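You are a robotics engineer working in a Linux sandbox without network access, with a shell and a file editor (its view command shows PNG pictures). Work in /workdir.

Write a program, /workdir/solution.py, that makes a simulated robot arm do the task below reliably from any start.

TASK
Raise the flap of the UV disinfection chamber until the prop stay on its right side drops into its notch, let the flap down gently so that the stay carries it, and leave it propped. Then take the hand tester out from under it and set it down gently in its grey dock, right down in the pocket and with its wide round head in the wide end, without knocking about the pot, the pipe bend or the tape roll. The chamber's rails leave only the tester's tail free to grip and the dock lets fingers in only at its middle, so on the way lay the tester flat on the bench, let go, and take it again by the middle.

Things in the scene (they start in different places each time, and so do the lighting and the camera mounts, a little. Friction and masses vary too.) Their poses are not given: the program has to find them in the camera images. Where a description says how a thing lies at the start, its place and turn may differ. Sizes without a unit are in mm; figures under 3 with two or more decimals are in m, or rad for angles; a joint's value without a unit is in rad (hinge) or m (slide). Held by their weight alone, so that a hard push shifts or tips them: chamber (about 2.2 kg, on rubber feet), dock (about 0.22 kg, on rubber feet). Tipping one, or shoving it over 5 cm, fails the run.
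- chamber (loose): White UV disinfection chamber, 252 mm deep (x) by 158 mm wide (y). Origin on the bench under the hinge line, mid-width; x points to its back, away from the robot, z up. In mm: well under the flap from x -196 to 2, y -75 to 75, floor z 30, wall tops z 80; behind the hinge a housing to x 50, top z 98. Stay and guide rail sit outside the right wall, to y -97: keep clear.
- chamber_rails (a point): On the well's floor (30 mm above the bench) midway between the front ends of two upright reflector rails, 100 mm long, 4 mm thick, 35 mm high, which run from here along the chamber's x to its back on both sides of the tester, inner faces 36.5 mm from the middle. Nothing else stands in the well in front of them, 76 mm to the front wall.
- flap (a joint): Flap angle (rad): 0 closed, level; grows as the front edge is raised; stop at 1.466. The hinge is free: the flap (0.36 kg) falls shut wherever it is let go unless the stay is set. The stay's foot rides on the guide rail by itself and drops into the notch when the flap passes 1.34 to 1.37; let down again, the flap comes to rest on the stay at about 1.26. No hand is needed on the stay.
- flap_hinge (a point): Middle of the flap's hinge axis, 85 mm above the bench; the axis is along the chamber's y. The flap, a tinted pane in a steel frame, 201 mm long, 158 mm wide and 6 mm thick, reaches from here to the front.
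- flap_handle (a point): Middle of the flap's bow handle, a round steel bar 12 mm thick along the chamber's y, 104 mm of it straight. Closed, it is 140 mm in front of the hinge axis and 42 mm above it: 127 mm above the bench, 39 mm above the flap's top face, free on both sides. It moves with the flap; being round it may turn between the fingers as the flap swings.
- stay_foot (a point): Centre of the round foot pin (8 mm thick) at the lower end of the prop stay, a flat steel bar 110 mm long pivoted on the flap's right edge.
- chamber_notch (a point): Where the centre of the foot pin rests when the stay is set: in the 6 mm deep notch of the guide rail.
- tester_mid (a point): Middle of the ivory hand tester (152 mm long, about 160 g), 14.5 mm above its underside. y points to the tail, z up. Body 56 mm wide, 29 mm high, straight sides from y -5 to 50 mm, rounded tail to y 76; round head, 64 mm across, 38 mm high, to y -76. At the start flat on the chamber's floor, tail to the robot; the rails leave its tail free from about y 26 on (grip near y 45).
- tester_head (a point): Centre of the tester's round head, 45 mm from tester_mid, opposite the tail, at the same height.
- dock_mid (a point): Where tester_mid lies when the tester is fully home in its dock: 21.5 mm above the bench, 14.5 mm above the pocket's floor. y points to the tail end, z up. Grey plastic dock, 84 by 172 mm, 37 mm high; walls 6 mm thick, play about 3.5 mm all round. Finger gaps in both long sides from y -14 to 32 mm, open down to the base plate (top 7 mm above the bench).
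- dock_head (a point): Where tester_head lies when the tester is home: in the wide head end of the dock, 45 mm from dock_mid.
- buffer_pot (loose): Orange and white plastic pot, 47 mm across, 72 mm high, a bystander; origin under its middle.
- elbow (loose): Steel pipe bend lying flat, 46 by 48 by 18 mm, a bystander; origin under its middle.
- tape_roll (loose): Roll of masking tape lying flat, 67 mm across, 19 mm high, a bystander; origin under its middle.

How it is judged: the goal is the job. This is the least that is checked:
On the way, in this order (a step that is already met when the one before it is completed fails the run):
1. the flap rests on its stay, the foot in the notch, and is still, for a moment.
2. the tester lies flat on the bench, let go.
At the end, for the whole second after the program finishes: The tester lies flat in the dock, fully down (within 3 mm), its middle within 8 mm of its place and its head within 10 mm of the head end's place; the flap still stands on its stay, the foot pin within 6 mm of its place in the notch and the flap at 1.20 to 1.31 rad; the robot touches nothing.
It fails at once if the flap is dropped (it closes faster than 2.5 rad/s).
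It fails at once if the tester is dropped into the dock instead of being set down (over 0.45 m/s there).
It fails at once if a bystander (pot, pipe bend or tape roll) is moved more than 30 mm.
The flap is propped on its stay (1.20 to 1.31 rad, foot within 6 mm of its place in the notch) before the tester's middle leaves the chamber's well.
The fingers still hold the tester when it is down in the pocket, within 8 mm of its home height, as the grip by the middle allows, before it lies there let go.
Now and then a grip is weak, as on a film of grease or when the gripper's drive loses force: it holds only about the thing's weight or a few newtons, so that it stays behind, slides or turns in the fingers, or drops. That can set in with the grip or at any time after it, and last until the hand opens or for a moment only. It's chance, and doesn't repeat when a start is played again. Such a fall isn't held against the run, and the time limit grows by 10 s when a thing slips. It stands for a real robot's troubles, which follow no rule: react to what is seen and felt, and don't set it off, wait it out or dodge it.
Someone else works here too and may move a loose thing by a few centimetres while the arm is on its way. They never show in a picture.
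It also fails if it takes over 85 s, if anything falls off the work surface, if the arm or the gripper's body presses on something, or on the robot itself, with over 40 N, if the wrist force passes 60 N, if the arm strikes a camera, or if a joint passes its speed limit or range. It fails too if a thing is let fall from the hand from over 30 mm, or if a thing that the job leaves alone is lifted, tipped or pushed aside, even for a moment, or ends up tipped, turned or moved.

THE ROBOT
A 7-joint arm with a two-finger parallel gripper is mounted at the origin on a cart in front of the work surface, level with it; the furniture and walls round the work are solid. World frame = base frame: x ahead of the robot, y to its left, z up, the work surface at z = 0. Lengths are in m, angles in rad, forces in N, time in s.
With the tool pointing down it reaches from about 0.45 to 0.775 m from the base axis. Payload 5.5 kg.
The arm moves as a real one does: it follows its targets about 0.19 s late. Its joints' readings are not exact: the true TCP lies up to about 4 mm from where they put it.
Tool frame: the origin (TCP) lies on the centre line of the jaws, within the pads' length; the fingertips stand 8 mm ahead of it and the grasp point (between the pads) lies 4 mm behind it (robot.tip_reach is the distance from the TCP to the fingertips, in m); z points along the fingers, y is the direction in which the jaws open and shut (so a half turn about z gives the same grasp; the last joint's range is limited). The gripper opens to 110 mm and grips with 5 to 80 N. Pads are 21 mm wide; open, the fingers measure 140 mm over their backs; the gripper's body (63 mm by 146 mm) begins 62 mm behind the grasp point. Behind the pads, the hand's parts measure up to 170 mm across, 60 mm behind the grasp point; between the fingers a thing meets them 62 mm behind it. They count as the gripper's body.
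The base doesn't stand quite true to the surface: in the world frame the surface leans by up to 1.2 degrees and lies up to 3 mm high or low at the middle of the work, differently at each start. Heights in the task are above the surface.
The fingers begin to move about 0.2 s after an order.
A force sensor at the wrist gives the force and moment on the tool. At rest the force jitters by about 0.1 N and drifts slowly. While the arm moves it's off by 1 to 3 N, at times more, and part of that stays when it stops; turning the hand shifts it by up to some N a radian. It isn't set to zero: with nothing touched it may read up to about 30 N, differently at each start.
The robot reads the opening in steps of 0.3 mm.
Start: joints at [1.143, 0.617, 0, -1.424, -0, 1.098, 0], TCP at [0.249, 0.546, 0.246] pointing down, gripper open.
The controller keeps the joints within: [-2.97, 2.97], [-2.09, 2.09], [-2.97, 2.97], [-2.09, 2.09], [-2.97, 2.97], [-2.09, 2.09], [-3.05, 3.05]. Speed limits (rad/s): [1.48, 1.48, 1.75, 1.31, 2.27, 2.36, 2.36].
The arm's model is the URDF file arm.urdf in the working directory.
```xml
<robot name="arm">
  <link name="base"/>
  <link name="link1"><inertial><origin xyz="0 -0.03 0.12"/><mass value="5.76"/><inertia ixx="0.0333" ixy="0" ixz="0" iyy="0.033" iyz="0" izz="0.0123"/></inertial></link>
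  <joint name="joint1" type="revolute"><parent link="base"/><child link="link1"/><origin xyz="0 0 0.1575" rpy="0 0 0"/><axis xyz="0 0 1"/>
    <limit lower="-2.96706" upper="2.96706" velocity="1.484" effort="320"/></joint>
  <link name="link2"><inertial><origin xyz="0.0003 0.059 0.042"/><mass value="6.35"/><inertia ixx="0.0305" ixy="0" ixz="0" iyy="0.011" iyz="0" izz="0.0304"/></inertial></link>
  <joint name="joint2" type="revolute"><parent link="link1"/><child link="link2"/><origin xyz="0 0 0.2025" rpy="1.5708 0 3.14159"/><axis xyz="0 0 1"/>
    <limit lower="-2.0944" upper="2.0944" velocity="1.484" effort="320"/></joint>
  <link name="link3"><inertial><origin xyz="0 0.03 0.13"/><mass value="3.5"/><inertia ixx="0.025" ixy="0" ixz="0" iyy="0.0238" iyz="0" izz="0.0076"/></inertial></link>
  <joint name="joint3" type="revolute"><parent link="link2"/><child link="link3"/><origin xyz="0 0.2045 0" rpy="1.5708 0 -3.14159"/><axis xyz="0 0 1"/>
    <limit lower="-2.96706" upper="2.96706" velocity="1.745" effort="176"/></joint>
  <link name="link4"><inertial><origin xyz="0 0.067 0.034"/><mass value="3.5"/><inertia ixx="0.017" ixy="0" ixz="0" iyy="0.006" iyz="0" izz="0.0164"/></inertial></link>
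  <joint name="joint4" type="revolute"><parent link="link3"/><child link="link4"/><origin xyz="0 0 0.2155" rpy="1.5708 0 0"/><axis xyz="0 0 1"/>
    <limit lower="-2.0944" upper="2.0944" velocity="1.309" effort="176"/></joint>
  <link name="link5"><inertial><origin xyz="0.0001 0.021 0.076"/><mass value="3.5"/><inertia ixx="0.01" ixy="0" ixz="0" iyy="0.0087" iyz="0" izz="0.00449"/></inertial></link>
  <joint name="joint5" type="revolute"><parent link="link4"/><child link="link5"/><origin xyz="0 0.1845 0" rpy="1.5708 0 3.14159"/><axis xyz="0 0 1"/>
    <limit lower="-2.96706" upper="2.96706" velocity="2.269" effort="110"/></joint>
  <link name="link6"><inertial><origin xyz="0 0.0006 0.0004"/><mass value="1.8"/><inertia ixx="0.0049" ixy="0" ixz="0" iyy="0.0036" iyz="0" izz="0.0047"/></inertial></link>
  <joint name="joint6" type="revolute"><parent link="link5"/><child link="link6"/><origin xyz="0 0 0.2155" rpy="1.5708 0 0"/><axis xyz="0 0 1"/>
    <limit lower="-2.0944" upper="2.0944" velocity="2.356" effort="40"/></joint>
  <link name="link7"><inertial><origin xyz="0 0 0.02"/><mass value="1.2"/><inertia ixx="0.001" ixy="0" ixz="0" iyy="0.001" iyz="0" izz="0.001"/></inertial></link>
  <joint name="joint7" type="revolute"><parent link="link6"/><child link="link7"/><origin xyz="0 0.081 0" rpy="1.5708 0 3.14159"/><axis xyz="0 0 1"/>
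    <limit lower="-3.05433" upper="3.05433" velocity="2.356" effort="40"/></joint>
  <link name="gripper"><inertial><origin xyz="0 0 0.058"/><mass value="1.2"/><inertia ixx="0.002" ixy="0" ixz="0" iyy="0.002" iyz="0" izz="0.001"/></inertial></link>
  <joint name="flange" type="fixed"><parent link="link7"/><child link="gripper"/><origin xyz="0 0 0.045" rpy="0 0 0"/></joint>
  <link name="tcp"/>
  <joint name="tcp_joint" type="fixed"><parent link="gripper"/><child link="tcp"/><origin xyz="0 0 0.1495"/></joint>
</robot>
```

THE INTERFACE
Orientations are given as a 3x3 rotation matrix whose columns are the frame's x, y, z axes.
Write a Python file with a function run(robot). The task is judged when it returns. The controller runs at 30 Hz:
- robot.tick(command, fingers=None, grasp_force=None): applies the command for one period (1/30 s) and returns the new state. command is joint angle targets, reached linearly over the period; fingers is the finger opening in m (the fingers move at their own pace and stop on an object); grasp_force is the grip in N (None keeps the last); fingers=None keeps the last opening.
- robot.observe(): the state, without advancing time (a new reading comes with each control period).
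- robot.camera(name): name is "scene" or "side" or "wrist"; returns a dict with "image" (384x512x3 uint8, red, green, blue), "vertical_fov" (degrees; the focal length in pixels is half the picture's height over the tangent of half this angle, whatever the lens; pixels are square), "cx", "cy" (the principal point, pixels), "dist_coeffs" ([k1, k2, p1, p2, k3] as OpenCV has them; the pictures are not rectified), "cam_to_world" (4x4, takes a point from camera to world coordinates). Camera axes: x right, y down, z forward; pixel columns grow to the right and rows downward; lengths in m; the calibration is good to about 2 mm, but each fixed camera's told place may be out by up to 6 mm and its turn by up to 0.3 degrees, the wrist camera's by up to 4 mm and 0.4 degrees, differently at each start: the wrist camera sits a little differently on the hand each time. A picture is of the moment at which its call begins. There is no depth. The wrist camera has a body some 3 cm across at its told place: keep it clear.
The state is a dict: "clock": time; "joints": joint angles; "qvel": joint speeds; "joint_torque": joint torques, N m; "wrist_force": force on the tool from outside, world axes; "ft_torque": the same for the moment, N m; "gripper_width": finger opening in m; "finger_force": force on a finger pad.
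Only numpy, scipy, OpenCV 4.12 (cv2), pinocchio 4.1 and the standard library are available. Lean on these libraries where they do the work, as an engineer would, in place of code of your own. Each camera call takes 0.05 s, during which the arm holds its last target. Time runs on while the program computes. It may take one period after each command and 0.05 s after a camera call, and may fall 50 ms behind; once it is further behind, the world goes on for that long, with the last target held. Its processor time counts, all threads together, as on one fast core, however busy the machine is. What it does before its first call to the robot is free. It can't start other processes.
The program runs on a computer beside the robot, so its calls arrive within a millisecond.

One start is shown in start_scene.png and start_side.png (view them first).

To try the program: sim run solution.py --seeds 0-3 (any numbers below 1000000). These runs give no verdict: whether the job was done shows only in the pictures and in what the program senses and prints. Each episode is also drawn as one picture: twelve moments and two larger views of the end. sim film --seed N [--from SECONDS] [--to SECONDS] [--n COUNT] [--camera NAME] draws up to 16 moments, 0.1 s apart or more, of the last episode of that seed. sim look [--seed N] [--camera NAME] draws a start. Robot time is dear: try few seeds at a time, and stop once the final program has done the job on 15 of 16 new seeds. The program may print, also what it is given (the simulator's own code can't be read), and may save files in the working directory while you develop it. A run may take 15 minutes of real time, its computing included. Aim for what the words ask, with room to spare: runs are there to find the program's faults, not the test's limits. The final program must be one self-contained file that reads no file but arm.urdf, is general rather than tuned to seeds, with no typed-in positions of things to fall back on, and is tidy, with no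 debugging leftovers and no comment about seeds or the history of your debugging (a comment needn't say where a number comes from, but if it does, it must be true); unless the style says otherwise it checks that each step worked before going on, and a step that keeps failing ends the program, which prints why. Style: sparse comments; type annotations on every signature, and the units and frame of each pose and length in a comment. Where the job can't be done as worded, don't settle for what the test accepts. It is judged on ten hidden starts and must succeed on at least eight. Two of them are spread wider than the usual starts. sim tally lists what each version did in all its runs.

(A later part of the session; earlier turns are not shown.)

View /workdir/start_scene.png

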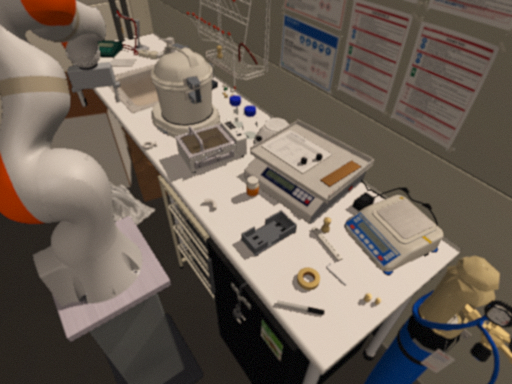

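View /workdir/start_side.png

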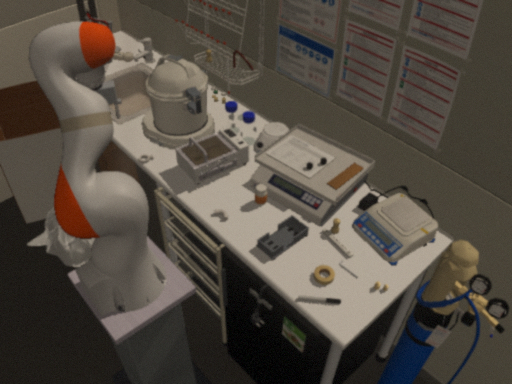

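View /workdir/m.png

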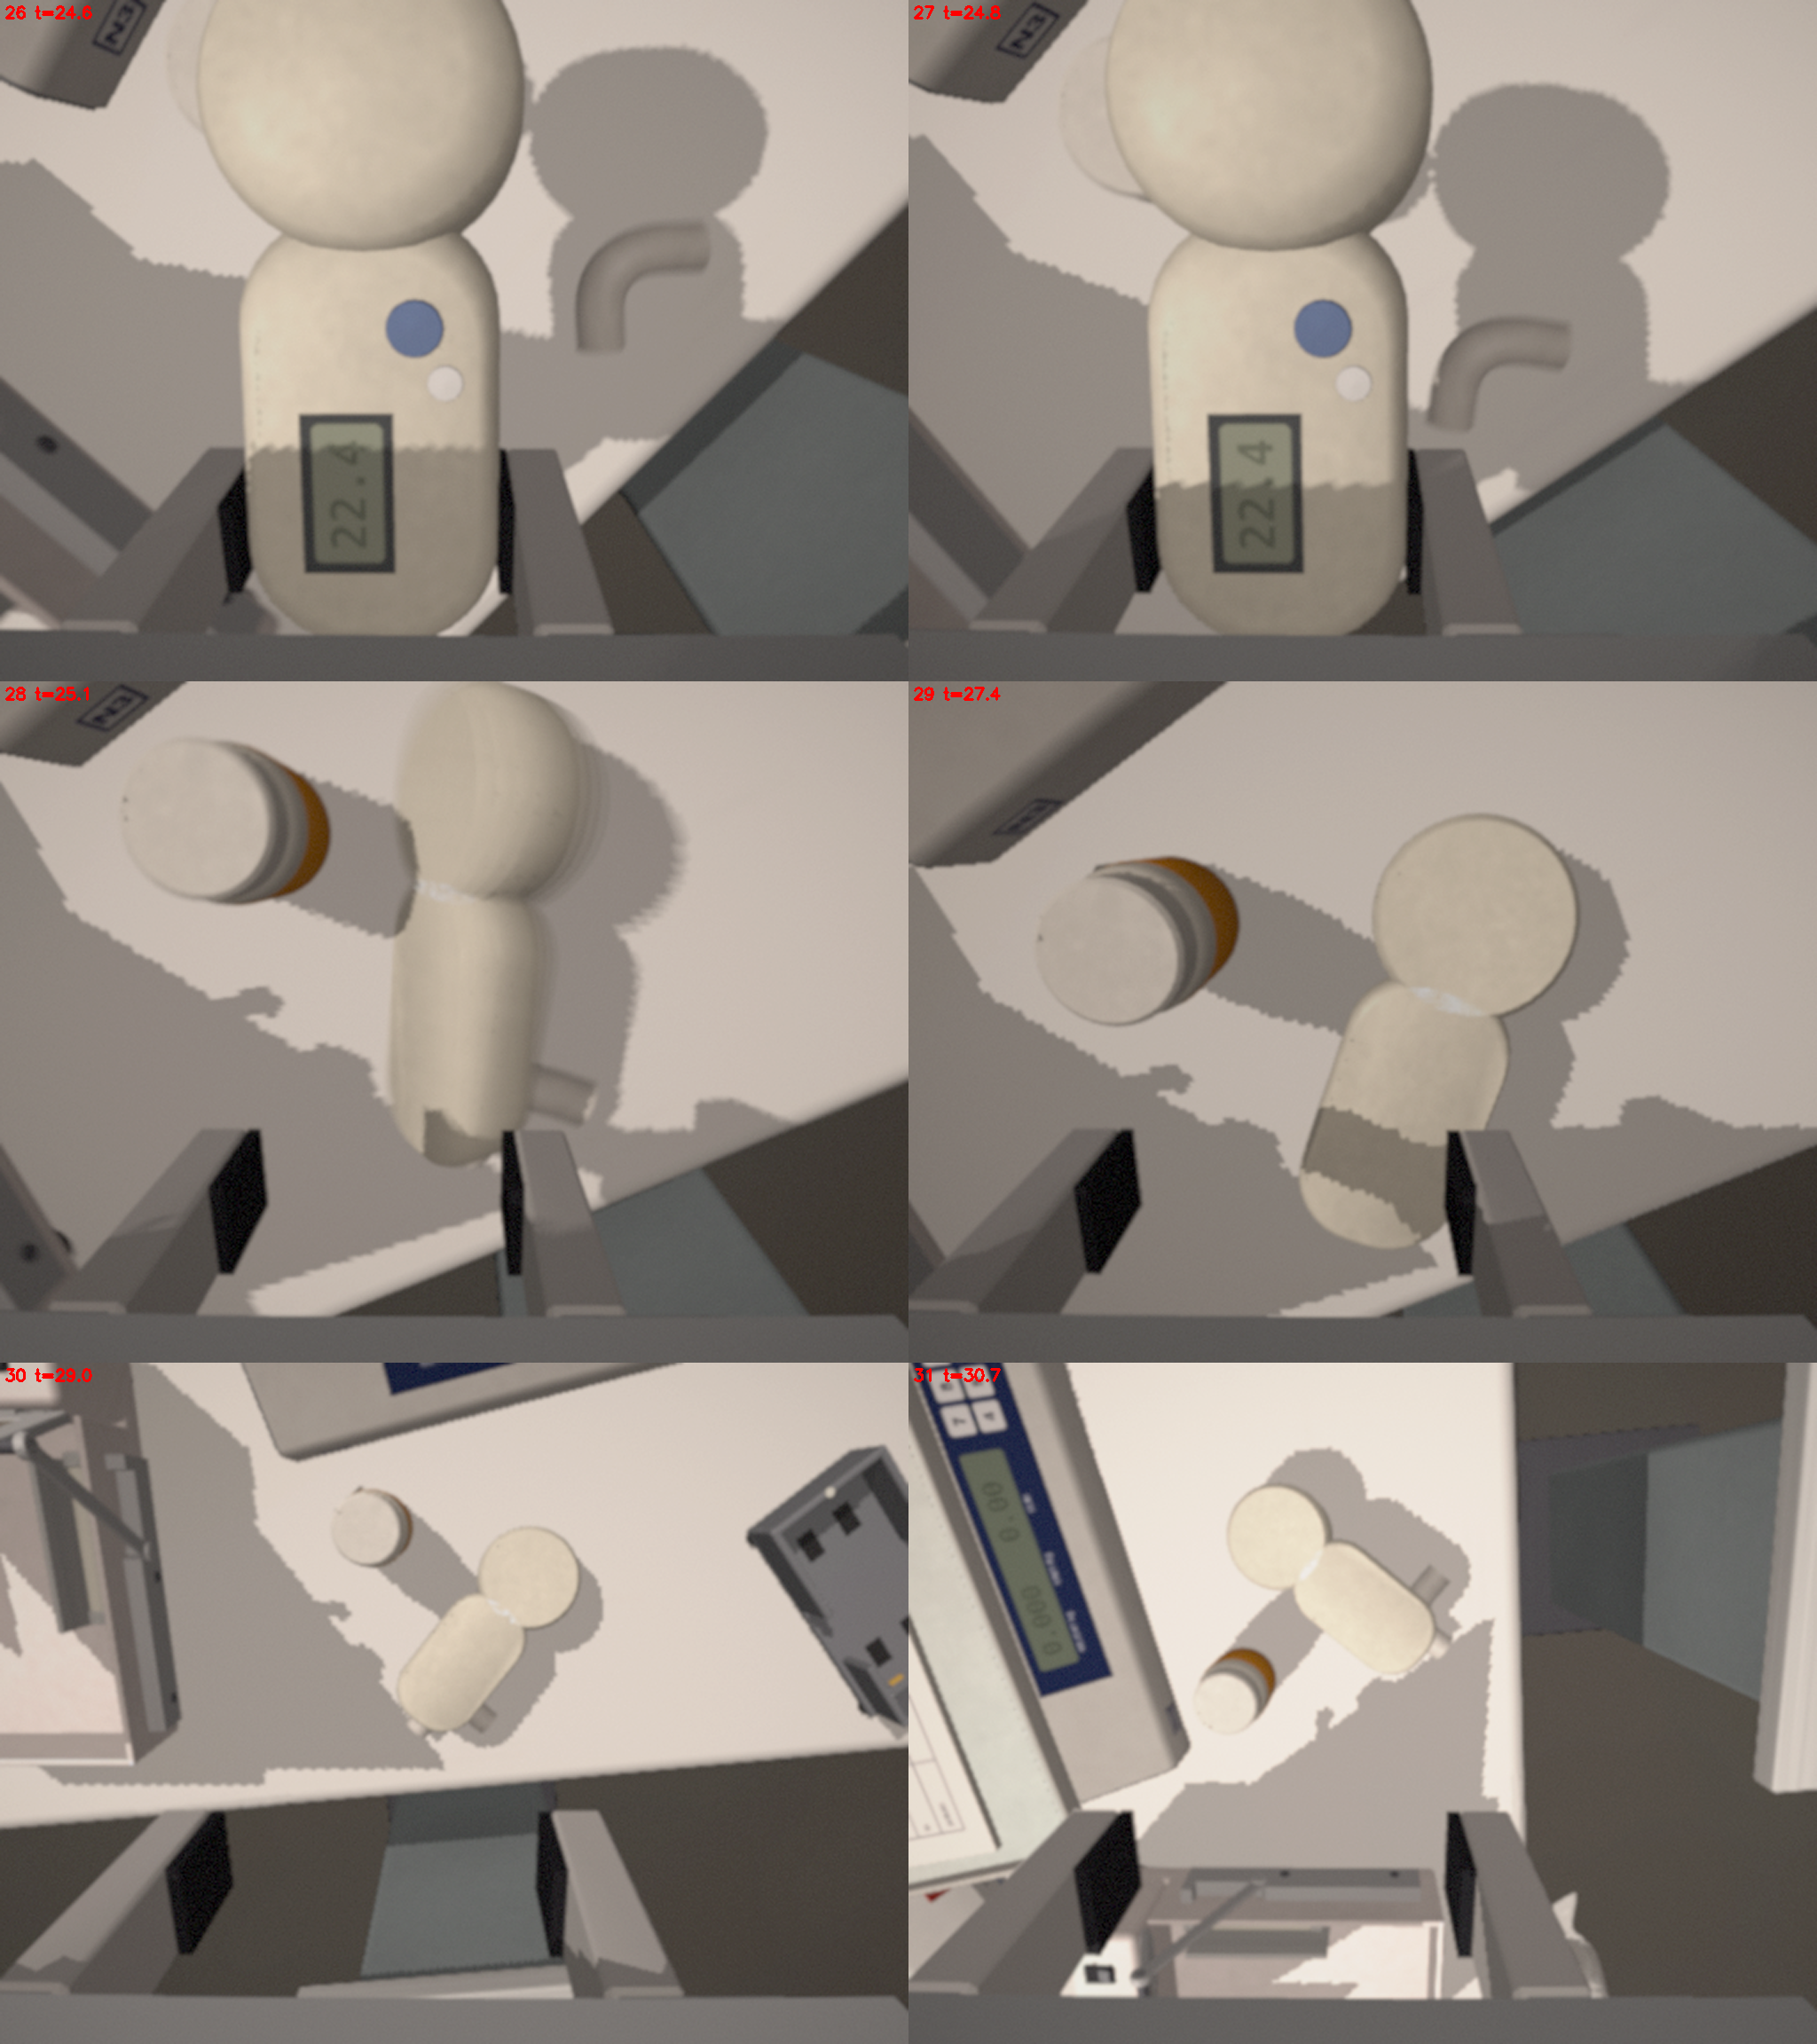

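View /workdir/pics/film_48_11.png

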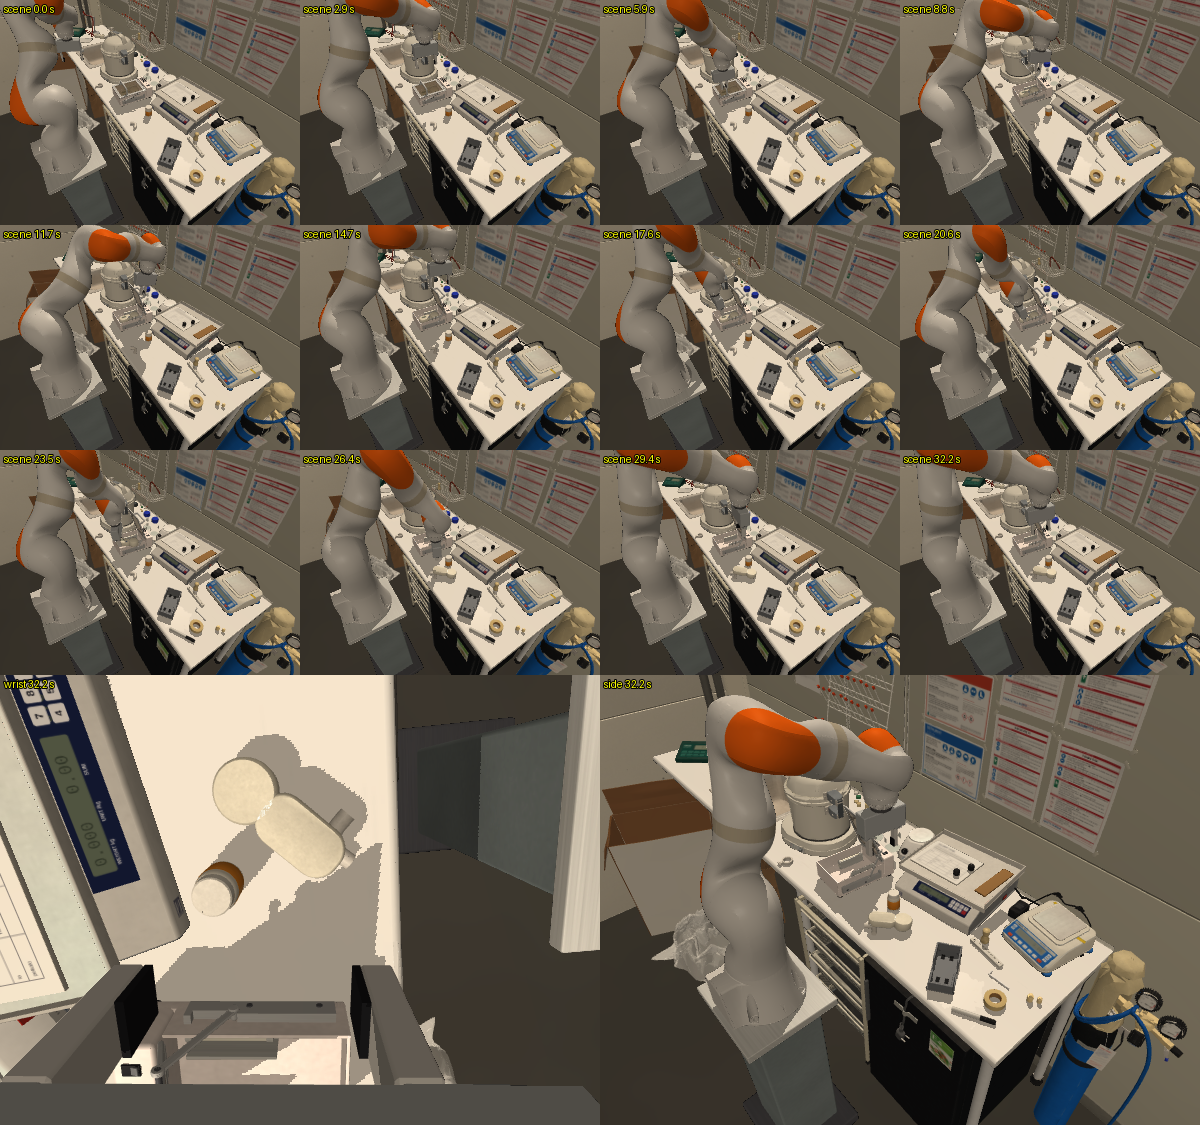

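```bash
cd /workdir && sim --help; sim run --help; cat dev/t7.py; python3 -m dev.t7 | tail -40; cat dev/trace.py; cat dev/ed.py
```

```text
usage: sim [-h] {run,look,film,tally} ...

positional arguments:
  {run,look,film,tally}

options:
  -h, --help            show this help message and exit
usage: sim run [-h] [--seeds SEEDS] [--film] program

positional arguments:
  program

options:
  -h, --help     show this help message and exit
  --seeds SEEDS
  --film
import solution
from dev.t3 import *
S=[]; f=solution.search
def g(*a):
    r=f(*a); S.append(round(r[1],2)); return r
solution.search=g
ff=solution.fit
def h(*a):
    r=ff(*a); S.append(round(r[1],2)); return r
solution.fit=h
for fn in sorted(glob.glob('data/s_*.pkl'),key=os.path.getmtime):
    s=pickle.load(open(fn,'rb')); S.clear(); ps=[Picture(s[n]) for n in('scene','side')]; C=spot_chamber(ps); D=spot_dock(ps,np.eye(4)); print(C[:2,3],D[:2,3],S)
for fn in sorted(glob.glob('data/r_*.pkl'),key=os.path.getmtime):
    o,log=pickle.load(open(fn,'rb')); S.clear(); ps=[Picture(c) for c in o[:2]]; C=spot_chamber(ps); D=spot_dock(ps,np.eye(4))
    E=mount_error(o[2],arm.fk(o[2]['state']['joints'])); C1=find_chamber(Picture(o[2],E),C); C2=find_chamber(Picture(o[3],E),C1)
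    print(fn,E[:3,3]*1e3,C1[:3,3],None if C2 is None else C2[:3,3],S)
[0.62  0.235] [ 0.485 -0.215] [0.5, 0.71]
[0.655 0.265] [ 0.48 -0.3 ] [0.57, 0.8]
[0.64  0.255] [ 0.49  -0.195] [0.52, 0.64]
[0.645 0.235] [ 0.45 -0.24] [0.52, 0.73]
[0.625 0.25 ] [ 0.47  -0.215] [0.54, 0.73]
[0.615 0.225] [ 0.49 -0.19] [0.53, 0.62]
[0.605 0.25 ] [ 0.465 -0.165] [0.64, 0.68]
[0.59 0.26] [ 0.455 -0.275] [0.5, 0.66]
[0.645 0.285] [ 0.49 -0.24] [0.53, 0.62]
[0.615 0.25 ] [ 0.465 -0.3  ] [0.39, 0.7]
[0.605 0.27 ] [ 0.49 -0.15] [0.46, 0.66]
[0.58 0.29] [ 0.475 -0.105] [0.51, 0.76]
data/r_83892.pkl [-0.5037 -0.7841 -1.3025] [0.6386 0.2807 0.0055] None [0.44, 0.75, 0.63, 0.28, 0.92, 0.2, 0.46]
data/r_23030.pkl [ 0.5172  1.3852 -0.1701] [0.6418 0.2467 0.001 ] [0.6429 0.2465 0.0014] [0.52, 0.73, 0.65, 0.25, 0.93, 0.29, 0.95]
data/r_92026.pkl [ 3.0927  0.0558 -1.6264] [ 0.6501  0.2738 -0.0029] [ 0.6499  0.2735 -0.0039] [0.57, 0.8, 0.79, 0.29, 0.95, 0.31, 0.94]
data/r_11622.pkl [ 0.0821 -0.9854 -2.9211] [0.6299 0.2455 0.0019] [0.6307 0.2454 0.002 ] [0.52, 0.64, 0.75, 0.24, 0.93, 0.29, 0.93]
data/r_31511.pkl [ 0.4527  3.2297 -4.3328] [ 0.6218  0.2379 -0.0006] [ 0.6219  0.2373 -0.0007] [0.5, 0.71, 0.98, 0.32, 0.94, 0.35, 0.94]
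data/r_60061.pkl [-0.2562  4.5866 -2.549 ] [0.6007 0.249  0.0042] [0.6014 0.249  0.0039] [0.64, 0.68, 0.62, 0.32, 0.94, 0.35, 0.95]
data/r_60864.pkl [ 1.7188  1.2136 -1.0684] [0.6179 0.2428 0.0075] [0.6188 0.2429 0.0065] [0.54, 0.73, 0.63, 0.31, 0.94, 0.32, 0.95]
data/r_38653.pkl [-0.5222  0.7579  0.9445] [0.5787 0.2454 0.0021] [0.5788 0.2451 0.0015] [0.5, 0.66, 0.63, 0.29, 0.95, 0.3, 0.95]
data/r_75934.pkl [ 1.9807  0.5032 -1.5143] [ 0.6054  0.2394 -0.0032] [ 0.6062  0.2388 -0.0032] [0.53, 0.62, 0.61, 0.38, 0.94, 0.4, 0.94]
data/r_344.pkl [-1.033   1.5027 -0.5806] [ 0.6477  0.2749 -0.006 ] [ 0.6477  0.2747 -0.0061] [0.53, 0.62, 0.97, 0.27, 0.95, 0.3, 0.94]
data/r_41180.pkl [ 3.1391 -0.2251 -4.4042] [0.5982 0.2564 0.0032] [0.5982 0.2562 0.0026] [0.46, 0.66, 0.54, 0.33, 0.95, 0.36, 0.95]
data/r_88992.pkl [-0.368  -1.058  -4.2003] [ 0.616   0.2519 -0.0065] [ 0.6172  0.2514 -0.0058] [0.39, 0.7, 0.63, 0.27, 0.93, 0.3, 0.92]

def _fmt(x):
    if isinstance(x,np.ndarray) and x.shape==(4,4): return '[%.1f %.1f %.1f h%.1f s%.1f]'%(*(x[:3,3]*1e3),np.degrees(heading(x)),np.degrees(min(slant(x),np.pi-slant(x))))
    if isinstance(x,tuple): return ' '.join(map(_fmt,x))
    return str(x)
def _wrap(owner,name,extra=None):
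    f=getattr(owner,name) if owner else globals()[name]
    def g(*a,**k):
        r=f(*a,**k); print('%.1f'%_R.last['clock'],name,_fmt(r),extra(a[0]) if extra else ''); return r
    setattr(owner,name,g) if owner else globals().__setitem__(name,g)
for n in ('spot_chamber','spot_dock','find_chamber','find_dock'): _wrap(None,n)
_wrap(FlapSwing,'prop',lambda s:'%.3f lean %.2f give %s'%(s.angle,s.lean,(s.give*1e3).round(1)))
_wrap(Arm,'touch',lambda s:_fmt(s.pose))
_wrap(Job,'locate_tester',lambda s:'');_wrap(Job,'choose_grip');_wrap(Job,'choose_spot')
_wrap(Job,'note_grip',lambda s:'grip %s droop %.1f w %.1f'%(_fmt(s.grip),np.degrees(s.droop),s.arm.width*1e3))
_wrap(Job,'recover')
_lg=Job.let_go
def _let(s):
    print('%.1f'%_R.last['clock'],'let_go above floor',_fmt(inv(s.floor(s.held()))@s.held()) if s.in_dock(s.held()) else '%.1f'%(1e3*(inv(s.floor(s.held()))@s.held())[2,3])); _lg(s)
Job.let_go=_let
_mt=Job.move_tester
def _mt2(s):
    try: _mt(s)
    finally: s.fixed_pictures()
Job.move_tester=_mt2
class Ed:
    def __init__(s,f='solution.py'): s.f=f; s.s=open(f).read()
    def rep(s,a,b):
        assert s.s.count(a)==1,(s.s.count(a),a)
        s.s=s.s.replace(a,b)
    def between(s,a,b,new):
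        i=s.s.index(a); j=s.s.index(b,i); s.s=s.s[:i]+new+s.s[j:]
    def save(s): open(s.f,'w').write(s.s)
```

```bash
cd /workdir && cat > dev/t9.py <<'E'
import glob,os,pickle,numpy as np
from solution import *
for fn in sorted(glob.glob('data/s_*.pkl'),key=os.path.getmtime):
    s=pickle.load(open(fn,'rb')); ps=[Picture(s[n]) for n in('scene','side')]; C=spot_chamber(ps); D=spot_dock(ps,np.eye(4))
    print(C[:2,3].round(3),round(np.degrees(heading(C))),D[:2,3].round(3),round(np.degrees(heading(D))))
class R:
    def observe(s): return dict(joints=[1.143,.617,0,-1.424,0,1.098,0],wrist_force=np.zeros(3),gripper_width=.11)
job=Job.__new__(Job); job.arm=arm=Arm(R()); job.map=None; job.bench=np.eye(4); job.dock=shift(.47,-.22); job.dock_measured=False; job.droop=0
for yaw in (-20,-10,0,10,20,30):
  print('yaw',yaw)
  for y in (.18,.21,.24,.27,.30,.33):
    row=''
    for x in np.arange(.54,.721,.02):
        C=job.chamber=shift(x,y)@turn(z=np.radians(yaw)); c=''
        arm.target=np.array([1.143,.617,0,-1.424,0,1.098,0])
        c+='.' if arm.reaches(arm.fk(arm.target),job.overhead(-.22),job.overhead(),C@shift(-.12,-.025,.195)@ACROSS) else 'O'
        for lean in (.2,.15,.1,.05,0):
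            f=FlapSwing(arm,C,lean)
            if arm.reaches(f.hand(1.44)@shift(z=-.01),f.hand(1.25)@shift(z=-.035)): c+=str(int(lean*20+.5)); break
        else: c+='F'
        c+='.' if arm.reaches(f.hand(0)) else 'H'
        T=C@shift(-.1,0,.03); v=job.viewpoint(T)
        c+='.' if arm.reaches(*(shift(*C[:3,:3]@[-.015,-.018,z])@v for z in(.175,.07)),v) and v[2,3]<.2 else 'V'
        try: g,o,_=job.choose_grip(T,False); c+='.' if abs(g[0,3]-TAIL)<.002 else 'g'
        except Failure: c+='G'
        row+=' '+c
    print(y,row)
E
python3 -m dev.t9
```

```text
[0.62  0.235] -12 [ 0.485 -0.215] -6
[0.655 0.265] 4 [ 0.48 -0.3 ] 6
[0.64  0.255] -8 [ 0.49  -0.195] -30
[0.645 0.235] -4 [ 0.45 -0.24] 6
[0.625 0.25 ] 0 [ 0.47  -0.215] 30
[0.615 0.225] -4 [ 0.49 -0.19] -12
[0.605 0.25 ] -4 [ 0.465 -0.165] -12
[0.59 0.26] 4 [ 0.455 -0.275] 24
[0.645 0.285] 4 [ 0.49 -0.24] -30
[0.615 0.25 ] -4 [ 0.465 -0.3  ] 36
[0.605 0.27 ] -4 [ 0.49 -0.15] -12
[0.58 0.29] 4 [ 0.475 -0.105] 6
yaw -20
0.18  .4.V. .4... .4... .4... .4... .4... .4... .4... .4... .3...
0.21  .4... .4... .4... .4... .4... .4... .4... .4... .4... .3...
0.24  .4... .4... .4... .4... .4... .4... .4... .4... .4... .2...
0.27  .4... .4... .4... .4... .4... .4... .4... .4... .3... .2...
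0.3  .4... .4... .4... .4... .4... .4... .4... .4... .2... .1...
0.33  .4... .4... .4... .4... .4... .4... .4... .3... .1... .0...
yaw -10
0.18  .4.V. .4.V. .4.V. .4... .4... .4... .4... .4... .4... .3...
0.21  .4.V. .4.V. .4... .4... .4... .4... .4... .4... .4... .2...
0.24  .4.V. .4... .4... .4... .4... .4... .4... .4... .3... .2...
0.27  .4... .4... .4... .4... .4... .4... .4... .4... .2... .1...
0.3  .4... .4... .4... .4... .4... .4... .4... .3... .2... .0...
0.33  .4... .4... .4... .4... .4... .4... .4... .2... .1... .F...
yaw 0
0.18  .4.VG .4.V. .4.V. .4... .4... .4... .4... .4... .4... .2...
0.21  .4.V. .4... .4.Vg .4... .4... .4... .4... .4... .3... .2...
0.24  .4... .4.Vg .4... .4... .4... .4... .4... .4... .3... .1...
0.27  .4.V. .4... .4... .4... .4... .4... .4... .3... .2... .0...
0.3  .4... .4... .4... .4... .4... .4... .4... .3... .1... .0...
0.33  .4... .4... .4... .4... .4... .4... .3... .2... .0... .F...
yaw 10
0.18  .4.VG .4.VG .4... .4.V. .4... .4... .4... .4... .3... .2...
0.21  .4.VG .4.V. .4... .4... .4... .4... .4... .4... .3... .1...
0.24  .4.Vg .4.V. .4..g .4... .4... .4... .4... .3... .2... .1...
0.27  .4... .4.Vg .4... .4... .4... .4... .4... .3... .1... .0...
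0.3  .4.Vg .4... .4... .4... .4... .4... .3... .2... .1... .F...
0.33  .4... .4... .4... .4... .4... .4... .3... .1... .0... .F...
yaw 20
0.18  .4.VG .4.VG .4..G .4..g .4... .4... .4... .4... .3... .1...
0.21  .4.VG .4..G .4..G .4..g .4... .4... .4... .4... .2... .1...
0.24  .4.VG .4..G .4..g .4... .4... .4... .4... .3... .2... .0...
0.27  .4..G .4... .4... .4... .4... .4... .4... .2... .1... .0...
0.3  .4... .4... .4... .4... .4... .4... .3... .2... .0... .F...
0.33  .4... .4... .4... .4... .4... .3... .2... .1... .0... .F...
yaw 30
0.18  .4.VG .4..G .4... .4..g .4... .4... .4... .4... .3... .1...
0.21  .4.VG .4..G .4... .4... .4... .4... .4... .4... .2... .1...
0.24  .4.VG .4... .4..g .4... .4... .4... .4... .3... .2... .0...
0.27  .4..G .4... .4... .4... .4... .4... .4... .2... .1... .F...
0.3  .4..G .4..g .4... .4... .4... .4... .3... .1... .0... .F...
0.33  .4..g .4... .4... .4... .4... .3... .2... .1... .F... .F...
```

```bash
cd /workdir && cat > dev/t10.py <<'E'
import numpy as np
from solution import *
class R:
    def observe(s): return dict(joints=[1.143,.617,0,-1.424,0,1.098,0],wrist_force=np.zeros(3),gripper_width=.11)
job=Job.__new__(Job); job.arm=arm=Arm(R()); job.map=None; job.bench=np.eye(4); job.dock=shift(.47,-.22); job.dock_measured=False; job.droop=0
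def bow(p):
    w=(p@WRIST)[:3,3]-SHOULDER; return w[:2]*max(0,np.sqrt(max(0,FOLDED**2-w[2]**2))/norm(w[:2])-1)
def f(p):
    b=bow(p); return '%d/%d'%(1e3*norm(b),1e3*job.room(shift(*b)@p))
for yaw in (-12,0,12,20):
  for x,y in ((.62,.25),(.58,.22),(.56,.2),(.55,.19)):
    C=job.chamber=shift(x,y)@turn(z=np.radians(yaw)); T=C@shift(-.1,0,.03)
    for lean in (.17,.07):
        v=C@shift(-0.165, -0.012, 0.13) @ turn(y=-lean) @ DOWN; g=grip_at(TAIL,lean)
        print(yaw,x,y,lean,'approach',[f(shift(*C[:3,:3]@[-.015,-.018,z])@v) for z in(.175,.07)],f(v),'grip',f(T@g@shift(z=-.04)),f(T@g),'way',[f(p@g) for p in job.way_out(T)])
E
python3 -m dev.t10
```

```text
-12 0.62 0.25 0.17 approach ['0/105', '0/63'] 0/29 grip 0/15 0/3 way ['0/8', '0/19', '0/19', '0/17', '0/18']
-12 0.62 0.25 0.07 approach ['0/105', '0/49'] 0/17 grip 0/0 0/-1 way ['0/-2', '0/7', '0/7', '0/18', '0/18']
-12 0.58 0.22 0.17 approach ['0/105', '0/63'] 0/29 grip 0/15 0/3 way ['0/8', '0/19', '0/19', '0/17', '0/18']
-12 0.58 0.22 0.07 approach ['0/105', '0/49'] 0/17 grip 0/0 0/-1 way ['0/-2', '0/7', '0/7', '0/18', '0/18']
-12 0.56 0.2 0.17 approach ['0/105', '4/61'] 0/29 grip 0/15 0/3 way ['0/8', '0/19', '0/19', '4/17', '10/10']
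-12 0.56 0.2 0.07 approach ['0/105', '0/49'] 0/17 grip 0/0 0/-1 way ['0/-2', '0/7', '0/7', '0/18', '16/4']
-12 0.55 0.19 0.17 approach ['0/105', '18/55'] 8/23 grip 0/15 0/3 way ['0/8', '0/19', '0/19', '18/19', '23/-1']
-12 0.55 0.19 0.07 approach ['0/105', '0/49'] 0/17 grip 0/0 0/-1 way ['0/-2', '0/7', '0/7', '0/18', '29/-6']
0 0.62 0.25 0.17 approach ['0/105', '0/63'] 0/29 grip 0/15 0/3 way ['0/8', '0/19', '0/19', '0/17', '0/18']
0 0.62 0.25 0.07 approach ['0/105', '0/49'] 0/17 grip 0/0 0/-1 way ['0/-2', '0/7', '0/7', '0/18', '0/18']
0 0.58 0.22 0.17 approach ['0/105', '0/63'] 0/29 grip 0/15 0/3 way ['0/8', '0/19', '0/19', '9/18', '0/18']
0 0.58 0.22 0.07 approach ['0/105', '0/49'] 0/17 grip 0/0 0/-1 way ['0/-2', '0/7', '0/7', '0/18', '0/18']
0 0.56 0.2 0.17 approach ['0/105', '27/49'] 19/12 grip 3/12 0/3 way ['0/8', '6/13', '6/13', '36/18', '15/5']
0 0.56 0.2 0.07 approach ['0/105', '2/48'] 0/17 grip 0/0 0/-1 way ['0/-2', '0/7', '0/7', '13/19', '13/6']
0 0.55 0.19 0.17 approach ['0/105', '41/46'] 32/0 grip 16/0 8/3 way ['9/0', '20/1', '20/2', '50/11', '28/-6']
0 0.55 0.19 0.07 approach ['0/105', '15/42'] 7/10 grip 0/0 0/-1 way ['0/-2', '0/7', '0/7', '26/19', '25/-1']
12 0.62 0.25 0.17 approach ['0/105', '0/63'] 0/29 grip 0/15 0/3 way ['0/8', '0/19', '0/19', '0/17', '0/18']
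12 0.62 0.25 0.07 approach ['0/105', '0/49'] 0/17 grip 0/0 0/-1 way ['0/-2', '0/7', '0/7', '0/18', '0/18']
12 0.58 0.22 0.17 approach ['0/105', '9/57'] 5/24 grip 0/15 0/3 way ['0/8', '0/19', '0/19', '28/23', '0/18']
12 0.58 0.22 0.07 approach ['0/105', '0/49'] 0/17 grip 0/0 0/-1 way ['0/-2', '0/7', '0/7', '2/18', '0/18']
12 0.56 0.2 0.17 approach ['0/105', '35/46'] 31/-1 grip 17/-1 8/2 way ['9/0', '21/-1', '21/-1', '55/0', '8/12']
12 0.56 0.2 0.07 approach ['0/105', '7/45'] 3/13 grip 0/0 0/-1 way ['0/-2', '0/7', '0/7', '28/14', '0/18']
12 0.55 0.19 0.17 approach ['3/102', '48/44'] 44/-14 grip 30/-14 21/-8 way ['22/-10', '34/-14', '34/-14', '68/-12', '20/1']
12 0.55 0.19 0.07 approach ['0/105', '20/39'] 16/0 grip 0/0 0/-1 way ['0/-2', '8/0', '7/0', '42/1', '10/11']
20 0.62 0.25 0.17 approach ['0/105', '0/63'] 0/29 grip 0/15 0/3 way ['0/8', '0/19', '0/19', '0/17', '0/18']
20 0.62 0.25 0.07 approach ['0/105', '0/49'] 0/17 grip 0/0 0/-1 way ['0/-2', '0/7', '0/7', '0/18', '0/18']
20 0.58 0.22 0.17 approach ['0/105', '7/58'] 6/23 grip 0/15 0/3 way ['0/8', '0/19', '0/19', '33/21', '0/18']
20 0.58 0.22 0.07 approach ['0/105', '0/49'] 0/17 grip 0/0 0/-1 way ['0/-2', '0/7', '0/7', '6/18', '0/18']
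20 0.56 0.2 0.17 approach ['0/105', '32/47'] 31/-2 grip 20/-4 10/0 way ['11/0', '24/-4', '23/-4', '58/-4', '0/18']
20 0.56 0.2 0.07 approach ['0/105', '4/47'] 3/13 grip 0/0 0/-1 way ['0/-2', '0/7', '0/7', '31/11', '0/18']
20 0.55 0.19 0.17 approach ['0/105', '44/45'] 44/-14 grip 32/-17 23/-11 way ['24/-13', '36/-17', '36/-16', '71/-16', '9/12']
20 0.55 0.19 0.07 approach ['0/105', '16/41'] 16/0 grip 1/-2 0/-1 way ['0/-2', '10/-2', '9/-1', '44/-1', '0/18']
```

```bash
cd /workdir && cat > dev/t11.py <<'E'
import numpy as np
from solution import *
class R:
    def observe(s): return dict(joints=[1.143,.617,0,-1.424,0,1.098,0],wrist_force=np.zeros(3),gripper_width=.11)
arm=Arm(R()); g=grip_at(MIDDLE)
for yaw in (-90,-70,-50,-30,0,30,50,70,90,150,180,210):
  print('yaw',yaw)
  for y in (-.03,-.08,-.15,-.25,-.38):
    row=''
    for x in (.42,.44,.46,.48,.52,.56):
        D=shift(x,y)@turn(z=np.radians(yaw)); hover=raised(D,CARRY_HEIGHT)@g
        c=''.join('.' if arm.reaches(hover@shift(a,.085)) else 'v' for a in (.05,.025,0))+('.' if arm.reaches(hover,raised(D,.002)@g) else 'D')
        row+=' '+c
    print('%5.2f'%y,row)
E
python3 -m dev.t11; grep -h "find_dock" -r /tmp/bash_jobs.*/*/stdout | sort -u | tail -30
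```

```text
yaw -90
-0.03  .... .... .... .... .... ....
-0.08  .... .... .... .... .... ....
-0.15  .... .... .... .... .... ....
-0.25  .... .... .... .... .... ....
-0.38  .... .... .... .... .... ....
yaw -70
-0.03  .... .... .... .... .... ....
-0.08  .... .... .... .... .... ....
-0.15  .... .... .... .... .... ....
-0.25  .... .... .... .... .... ....
-0.38  .... .... .... .... .... ....
yaw -50
-0.03  ...D .... .... .... .... ....
-0.08  .... .... .... .... .... ....
-0.15  .... .... .... .... .... ....
-0.25  .... .... .... .... .... ....
-0.38  .... .... .... .... .... ....
yaw -30
-0.03  ...D .... .... .... .... ....
-0.08  v... .... .... .... .... ....
-0.15  v... .... .... .... .... ....
-0.25  .... .... .... .... .... ....
-0.38  .... .... .... .... .... ....
yaw 0
-0.03  vvvD vv.. v... .... .... ....
-0.08  vvv. vv.. v... .... .... ....
-0.15  vv.. vv.. v... .... .... ....
-0.25  v... .... .... .... .... ....
-0.38  .... .... .... .... .... ....
yaw 30
-0.03  vvvD vvv. vvv. vv.. .... ....
-0.08  vvv. vvv. vvv. vv.. .... ....
-0.15  vvv. vvv. vv.. v... .... ....
-0.25  vvv. v... .... .... .... ....
-0.38  .... .... .... .... .... ....
yaw 50
-0.03  vvv. vvv. vvv. vvv. .... ....
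-0.08  vvv. vvv. vvv. vvv. .... ....
-0.15  vvv. vvv. vvv. vv.. .... ....
-0.25  vvv. v... .... .... .... ....
-0.38  .... .... .... .... .... ....
yaw 70
-0.03  vvv. vvv. vvv. vvv. .... ....
-0.08  vvv. vvv. vvv. vvv. .... ....
-0.15  vvv. vvv. vvv. .... .... ....
-0.25  .vv. .... .... .... .... ....
-0.38  .... .... .... .... .... ....
yaw 90
-0.03  vvv. vvv. vvv. vvv. .... ....
-0.08  vvv. vvv. vvv. .vv. .... ....
-0.15  vvv. vvv. ..v. .... .... ....
-0.25  .... .... .... .... .... ....
-0.38  .... .... .... .... .... ....
yaw 150
-0.03  ..v. .... .... .... .... ....
-0.08  .... .... .... .... .... ....
-0.15  vvv. vvv. vvv. vvv. vvv. ....
-0.25  ...D ...D ...D v..D vvvD vvvD
-0.38  .... .... .... .... .... ...D
yaw 180
-0.03  ...D ...D ...D ...D ...D ...D
-0.08  .... .... .... .... .... ....
-0.15  .... .... .... .... .... ....
-0.25  .... .... .... .... .... ....
-0.38  .... .... .... .... .... ....
yaw 210
-0.03  .... .... .... .... .... ....
-0.08  .... .... .... .... .... ....
-0.15  .... .... .... .... .... ....
-0.25  .... .... .... .... .... ....
-0.38  .... .... .... .... .... ....
```

```bash
cd /workdir && cat > dev/e20.py <<'E'
from dev.ed import Ed
e=Ed()
e.rep('''FOLDED = 0.417  # m, least distance between the two

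''','''FOLDED = 0.417  # m, least distance between the two


def unfolded(hand: Array) -> Array:
    """A TCP pose, tipped outwards as far as the elbow needs, and raised so that a held thing dips no lower."""
    axis = np.cross([0, 0, 1], hand[:3, 3]) / norm(hand[:2, 3])
    for angle in np.arange(0, 0.35, 0.01):
        tipped = shift(*hand[:3, 3] + [0, 0, 0.11 * angle]) @ turn(*angle * axis) @ shift(*-hand[:3, 3]) @ hand
        if norm((tipped @ WRIST)[:3, 3] - SHOULDER) > FOLDED:
            break
    return tipped

''')
e.rep('''                way = [pose @ grip for pose in self.way_out(tester) if abs(pitch) < 0.1]
''','''                way = [pose @ grip for pose in self.way_out(tester)[:3] if abs(pitch) < 0.1]
''')
e.rep('''        self.arm.move(*(raised(pose, -self.sag(self.droop)[2]) @ self.grip for pose in poses), speed=speed,
                      limit=12, settle=settle, watch=self.check_hold if watched else None)
''','''        hands = [unfolded(raised(pose, -self.sag(self.droop)[2]) @ self.grip) for pose in poses]
        self.arm.move(*hands, speed=speed, limit=12, settle=settle, watch=self.check_hold if watched else None)
''')
e.rep('''        for spot in self.map.spots(self.chamber, self.dock, grip, start, pull):
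            above = raised(spot, CARRY_HEIGHT) @ grip
            if self.room(spot @ grip) > 0.002 and arm.reaches(start @ grip, above, raised(spot, -0.008) @ grip):
                hands = [arm.fk(joints) for joints in arm.knots(arm.ik(start @ grip), [above], 0.04)]
''','''        for spot in self.map.spots(self.chamber, self.dock, grip, start, pull):
            first, above = unfolded(start @ grip), raised(spot, CARRY_HEIGHT) @ grip
            if self.room(spot @ grip) > 0.002 and arm.reaches(first, above, raised(spot, -0.008) @ grip):
                hands = [arm.fk(joints) for joints in arm.knots(arm.ik(first), [above], 0.04)]
''')
e.rep('''            hover = self.flat(self.dock, CARRY_HEIGHT) @ self.grip
            views = [hover @ shift(x, 0.085) for x in (0.05, 0.025, 0.0)]  # the dock shows beside the tester
            view = next((pose for pose in views if arm.reaches(arm.pose, pose)), views[-1])
''','''            view = self.flat(self.dock, CARRY_HEIGHT) @ self.grip @ shift(0.04, 0.085)  # shows it beside the tester
''')
e.rep('''        self.arm.move(*(shift(*self.chamber[:3, :3] @ [-0.015, -0.018, z]) @ view for z in (0.175, 0.07)), view,
                      settle=0)
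''','''        descent = [unfolded(shift(*self.chamber[:3, :3] @ [-0.015, -0.018, z]) @ view) for z in (0.175, 0.07)]
        self.arm.move(*descent, view, settle=0)
''')
e.rep('''        for _ in range(4):
            try:
                self.raise_flap()
            except Failure as trouble:
                print(f"flap: {trouble}")
''','''        for _ in range(4):
            stay_felt = False
            try:
                self.raise_flap()
                stay_felt = True
            except Failure as trouble:
                print(f"flap: {trouble}")
''')
e.rep("is None and find_tester(picture) is not None:","is None and (stay_felt or find_tester(picture) is not None):")
e.rep('''        else:
            arm.move(arm.pose @ shift(z=-max(0.01, 0.12 - self.height(arm.pose))), speed=0.12, settle=0)
''','''        else:
            self.droop = 0.0
            arm.move(unfolded(arm.pose @ shift(z=-max(0.01, 0.12 - self.height(arm.pose)))), speed=0.12, settle=0)
''')
e.rep("arm.move(arm.pose @ shift(z=-0.045), speed=0.12, settle=0)","arm.move(unfolded(arm.pose @ shift(z=-0.045)), speed=0.12, settle=0)")
e.save()
E
cp solution.py dev/solution_ctx1.py; python3 -m dev.e20
sed -i 's/for z in(.175,.07)),v)/for z in(.175,.07)),v)/; s/(shift(\*C\[:3,:3\]@\[-.015,-.018,z\])@v for/(unfolded(shift(*C[:3,:3]@[-.015,-.018,z])@v) for/' dev/t9.py
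sed -i "s/        row+=' '+c/        else: c+='.' if arm.reaches(*(unfolded(p@g) for p in job.way_out(T))) and min(job.room(unfolded(p@g)) for p in job.way_out(T)[3:])>.004 else 'W'\n        row+=' '+c/" dev/t9.py
python3 -m dev.t9 | tail -42
sed -i "s/arm.reaches(hover@shift(a,.085)) else 'v' for a in (.05,.025,0))/arm.reaches(unfolded(hover@shift(a,.085)),hover) else 'v' for a in (.04,))+'%2d'%(100*slant(unfolded(hover@shift(.04,.085))@DOWN))/" dev/t11.py; python3 -m dev.t11
python3 - <<'E'
import glob,os,pickle,numpy as np
from solution import *
for fn in sorted(glob.glob('data/r_*.pkl'),key=os.path.getmtime):
    o,log=pickle.load(open(fn,'rb')); print(fn,len(o),round(np.degrees(o[-1]['state']['joints'][0]-o[-1]['state']['joints'][6])),round(o[-1]['state']['clock']))
E
```

```text
yaw -20
0.18  .4.... .4.... .4.... .4.... .4.... .4.... .4.... .4.... .4.... .3....
0.21  .4.... .4.... .4.... .4.... .4.... .4.... .4.... .4.... .4.... .3....
0.24  .4.... .4.... .4.... .4.... .4.... .4.... .4.... .4.... .4.... .2....
0.27  .4.... .4.... .4.... .4.... .4.... .4.... .4.... .4.... .3.... .2....
0.3  .4.... .4.... .4.... .4.... .4.... .4.... .4.... .4.... .2.... .1....
0.33  .4.... .4.... .4.... .4.... .4.... .4.... .4.... .3.... .1.... .0....
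yaw -10
0.18  .4.Vg. .4.... .4.... .4.... .4.... .4.... .4.... .4.... .4.... .3....
0.21  .4.... .4.... .4.... .4.... .4.... .4.... .4.... .4.... .4.... .2....
0.24  .4.... .4.... .4.... .4.... .4.... .4.... .4.... .4.... .3.... .2....
0.27  .4.... .4.... .4.... .4.... .4.... .4.... .4.... .4.... .2.... .1....
0.3  .4.... .4.... .4.... .4.... .4.... .4.... .4.... .3.... .2.... .0....
0.33  .4.... .4.... .4.... .4.... .4.... .4.... .4.... .2.... .1.... .F....
yaw 0
0.18  .4.V.W .4.Vg. .4.... .4.... .4.... .4.... .4.... .4.... .4.... .2....
0.21  .4.Vg. .4.... .4.... .4.... .4.... .4.... .4.... .4.... .3.... .2....
0.24  .4.... .4.... .4.... .4.... .4.... .4.... .4.... .4.... .3.... .1....
0.27  .4.... .4.... .4.... .4.... .4.... .4.... .4.... .3.... .2.... .0....
0.3  .4.... .4.... .4.... .4.... .4.... .4.... .4.... .3.... .1.... .0....
0.33  .4.... .4.... .4.... .4.... .4.... .4.... .3.... .2.... .0.... .F....
yaw 10
0.18  .4.V.W .4.V.W .4.... .4.... .4.... .4.... .4.... .4.... .3.... .2....
0.21  .4.V.W .4..g. .4.... .4.... .4.... .4.... .4.... .4.... .3.... .1....
0.24  .4.Vg. .4.... .4.... .4.... .4.... .4.... .4.... .3.... .2.... .1....
0.27  .4.... .4.... .4.... .4.... .4.... .4.... .4.... .3.... .1.... .0....
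0.3  .4.... .4.... .4.... .4.... .4.... .4.... .3.... .2.... .1.... .F....
0.33  .4.... .4.... .4.... .4.... .4.... .4.... .3.... .1.... .0.... .F....
yaw 20
0.18  .4.VG .4.Vg. .4.... .4.... .4.... .4.... .4.... .4.... .3.... .1....
0.21  .4.VG .4..g. .4.... .4.... .4.... .4.... .4.... .4.... .2.... .1....
0.24  .4.V.. .4.... .4.... .4.... .4.... .4.... .4.... .3.... .2.... .0....
0.27  .4.... .4.... .4.... .4.... .4.... .4.... .4.... .2.... .1.... .0....
0.3  .4.... .4.... .4.... .4.... .4.... .4.... .3.... .2.... .0.... .F....
0.33  .4.... .4.... .4.... .4.... .4.... .3.... .2.... .1.... .0.... .F....
yaw 30
0.18  .4.Vg. .4.... .4.... .4.... .4.... .4.... .4.... .4.... .3.... .1....
0.21  .4.Vg. .4..g. .4.... .4.... .4.... .4.... .4.... .4.... .2.... .1....
0.24  .4.V.. .4.... .4.... .4.... .4.... .4.... .4.... .3.... .2.... .0....
0.27  .4.... .4.... .4.... .4.... .4.... .4.... .4.... .2.... .1.... .F....
0.3  .4.... .4.... .4.... .4.... .4.... .4.... .3.... .1.... .0.... .F....
0.33  .4.... .4.... .4.... .4.... .4.... .3.... .2.... .1.... .F.... .F....
yaw -90
-0.03  . 0. . 0. . 0. . 0. . 0. . 0.
-0.08  . 0. . 0. . 0. . 0. . 0. . 0.
-0.15  . 0. . 0. . 0. . 0. . 0. . 0.
-0.25  . 0. . 0. . 0. . 0. . 0. . 0.
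-0.38  . 0. . 0. . 0. . 0. . 0. . 0.
yaw -70
-0.03  . 0. . 0. . 0. . 0. . 0. . 0.
-0.08  . 0. . 0. . 0. . 0. . 0. . 0.
-0.15  . 0. . 0. . 0. . 0. . 0. . 0.
-0.25  . 0. . 0. . 0. . 0. . 0. . 0.
-0.38  . 0. . 0. . 0. . 0. . 0. . 0.
yaw -50
-0.03  v 0D . 0. . 0. . 0. . 0. . 0.
-0.08  . 0. . 0. . 0. . 0. . 0. . 0.
-0.15  . 0. . 0. . 0. . 0. . 0. . 0.
-0.25  . 0. . 0. . 0. . 0. . 0. . 0.
-0.38  . 0. . 0. . 0. . 0. . 0. . 0.
yaw -30
-0.03  v 0D . 0. . 0. . 0. . 0. . 0.
-0.08  . 0. . 0. . 0. . 0. . 0. . 0.
-0.15  . 0. . 0. . 0. . 0. . 0. . 0.
-0.25  . 0. . 0. . 0. . 0. . 0. . 0.
-0.38  . 0. . 0. . 0. . 0. . 0. . 0.
yaw 0
-0.03  v15D . 7. . 1. . 0. . 0. . 0.
-0.08  .17. . 8. . 2. . 0. . 0. . 0.
-0.15  .15. . 7. . 1. . 0. . 0. . 0.
-0.25  . 4. . 0. . 0. . 0. . 0. . 0.
-0.38  . 0. . 0. . 0. . 0. . 0. . 0.
yaw 30
-0.03  v30D .21. .15. . 7. . 0. . 0.
-0.08  .28. .21. .15. . 7. . 0. . 0.
-0.15  .23. .16. . 9. . 4. . 0. . 0.
-0.25  . 9. . 2. . 0. . 0. . 0. . 0.
-0.38  . 0. . 0. . 0. . 0. . 0. . 0.
yaw 50
-0.03  .34. .26. .19. .12. . 0. . 0.
-0.08  .32. .24. .16. . 9. . 0. . 0.
-0.15  .23. .17. .11. . 4. . 0. . 0.
-0.25  . 6. . 1. . 0. . 0. . 0. . 0.
-0.38  . 0. . 0. . 0. . 0. . 0. . 0.
yaw 70
-0.03  .33. .26. .18. .11. . 0. . 0.
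-0.08  .29. .22. .15. . 8. . 0. . 0.
-0.15  .19. .13. . 6. . 0. . 0. . 0.
-0.25  . 0. . 0. . 0. . 0. . 0. . 0.
-0.38  . 0. . 0. . 0. . 0. . 0. . 0.
yaw 90
-0.03  .26. .19. .12. . 4. . 0. . 0.
-0.08  .20. .14. . 7. . 1. . 0. . 0.
-0.15  . 9. . 4. . 0. . 0. . 0. . 0.
-0.25  . 0. . 0. . 0. . 0. . 0. . 0.
-0.38  . 0. . 0. . 0. . 0. . 0. . 0.
yaw 150
-0.03  . 0. . 0. . 0. . 0. . 0. . 0.
-0.08  . 0. . 0. . 0. . 0. . 0. . 0.
-0.15  v 0. v 0. v 0. v 0. v 0. . 0.
-0.25  v 0D v 0D v 0D v 0D v 0D v 0D
-0.38  . 0. . 0. . 0. . 0. . 0. v 0D
yaw 180
-0.03  v 0D v 0D v 0D v 0D v 0D v 0D
-0.08  . 0. . 0. . 0. . 0. . 0. . 0.
-0.15  . 0. . 0. . 0. . 0. . 0. . 0.
-0.25  . 0. . 0. . 0. . 0. . 0. . 0.
-0.38  . 0. . 0. . 0. . 0. . 0. . 0.
yaw 210
-0.03  . 0. . 0. . 0. . 0. . 0. . 0.
-0.08  . 0. . 0. . 0. . 0. . 0. . 0.
-0.15  . 0. . 0. . 0. . 0. . 0. . 0.
-0.25  . 0. . 0. . 0. . 0. . 0. . 0.
-0.38  . 0. . 0. . 0. . 0. . 0. . 0.
data/r_83892.pkl 22 -2 25
data/r_23030.pkl 61 2 46
data/r_92026.pkl 65 2 47
data/r_11622.pkl 80 -24 57
data/r_31511.pkl 46 -48 47
data/r_60061.pkl 59 -17 45
data/r_60864.pkl 67 27 48
data/r_38653.pkl 65 24 47
data/r_75934.pkl 80 -16 63
data/r_344.pkl 84 -31 61
data/r_41180.pkl 78 -11 64
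data/r_88992.pkl 34 -96 31
```

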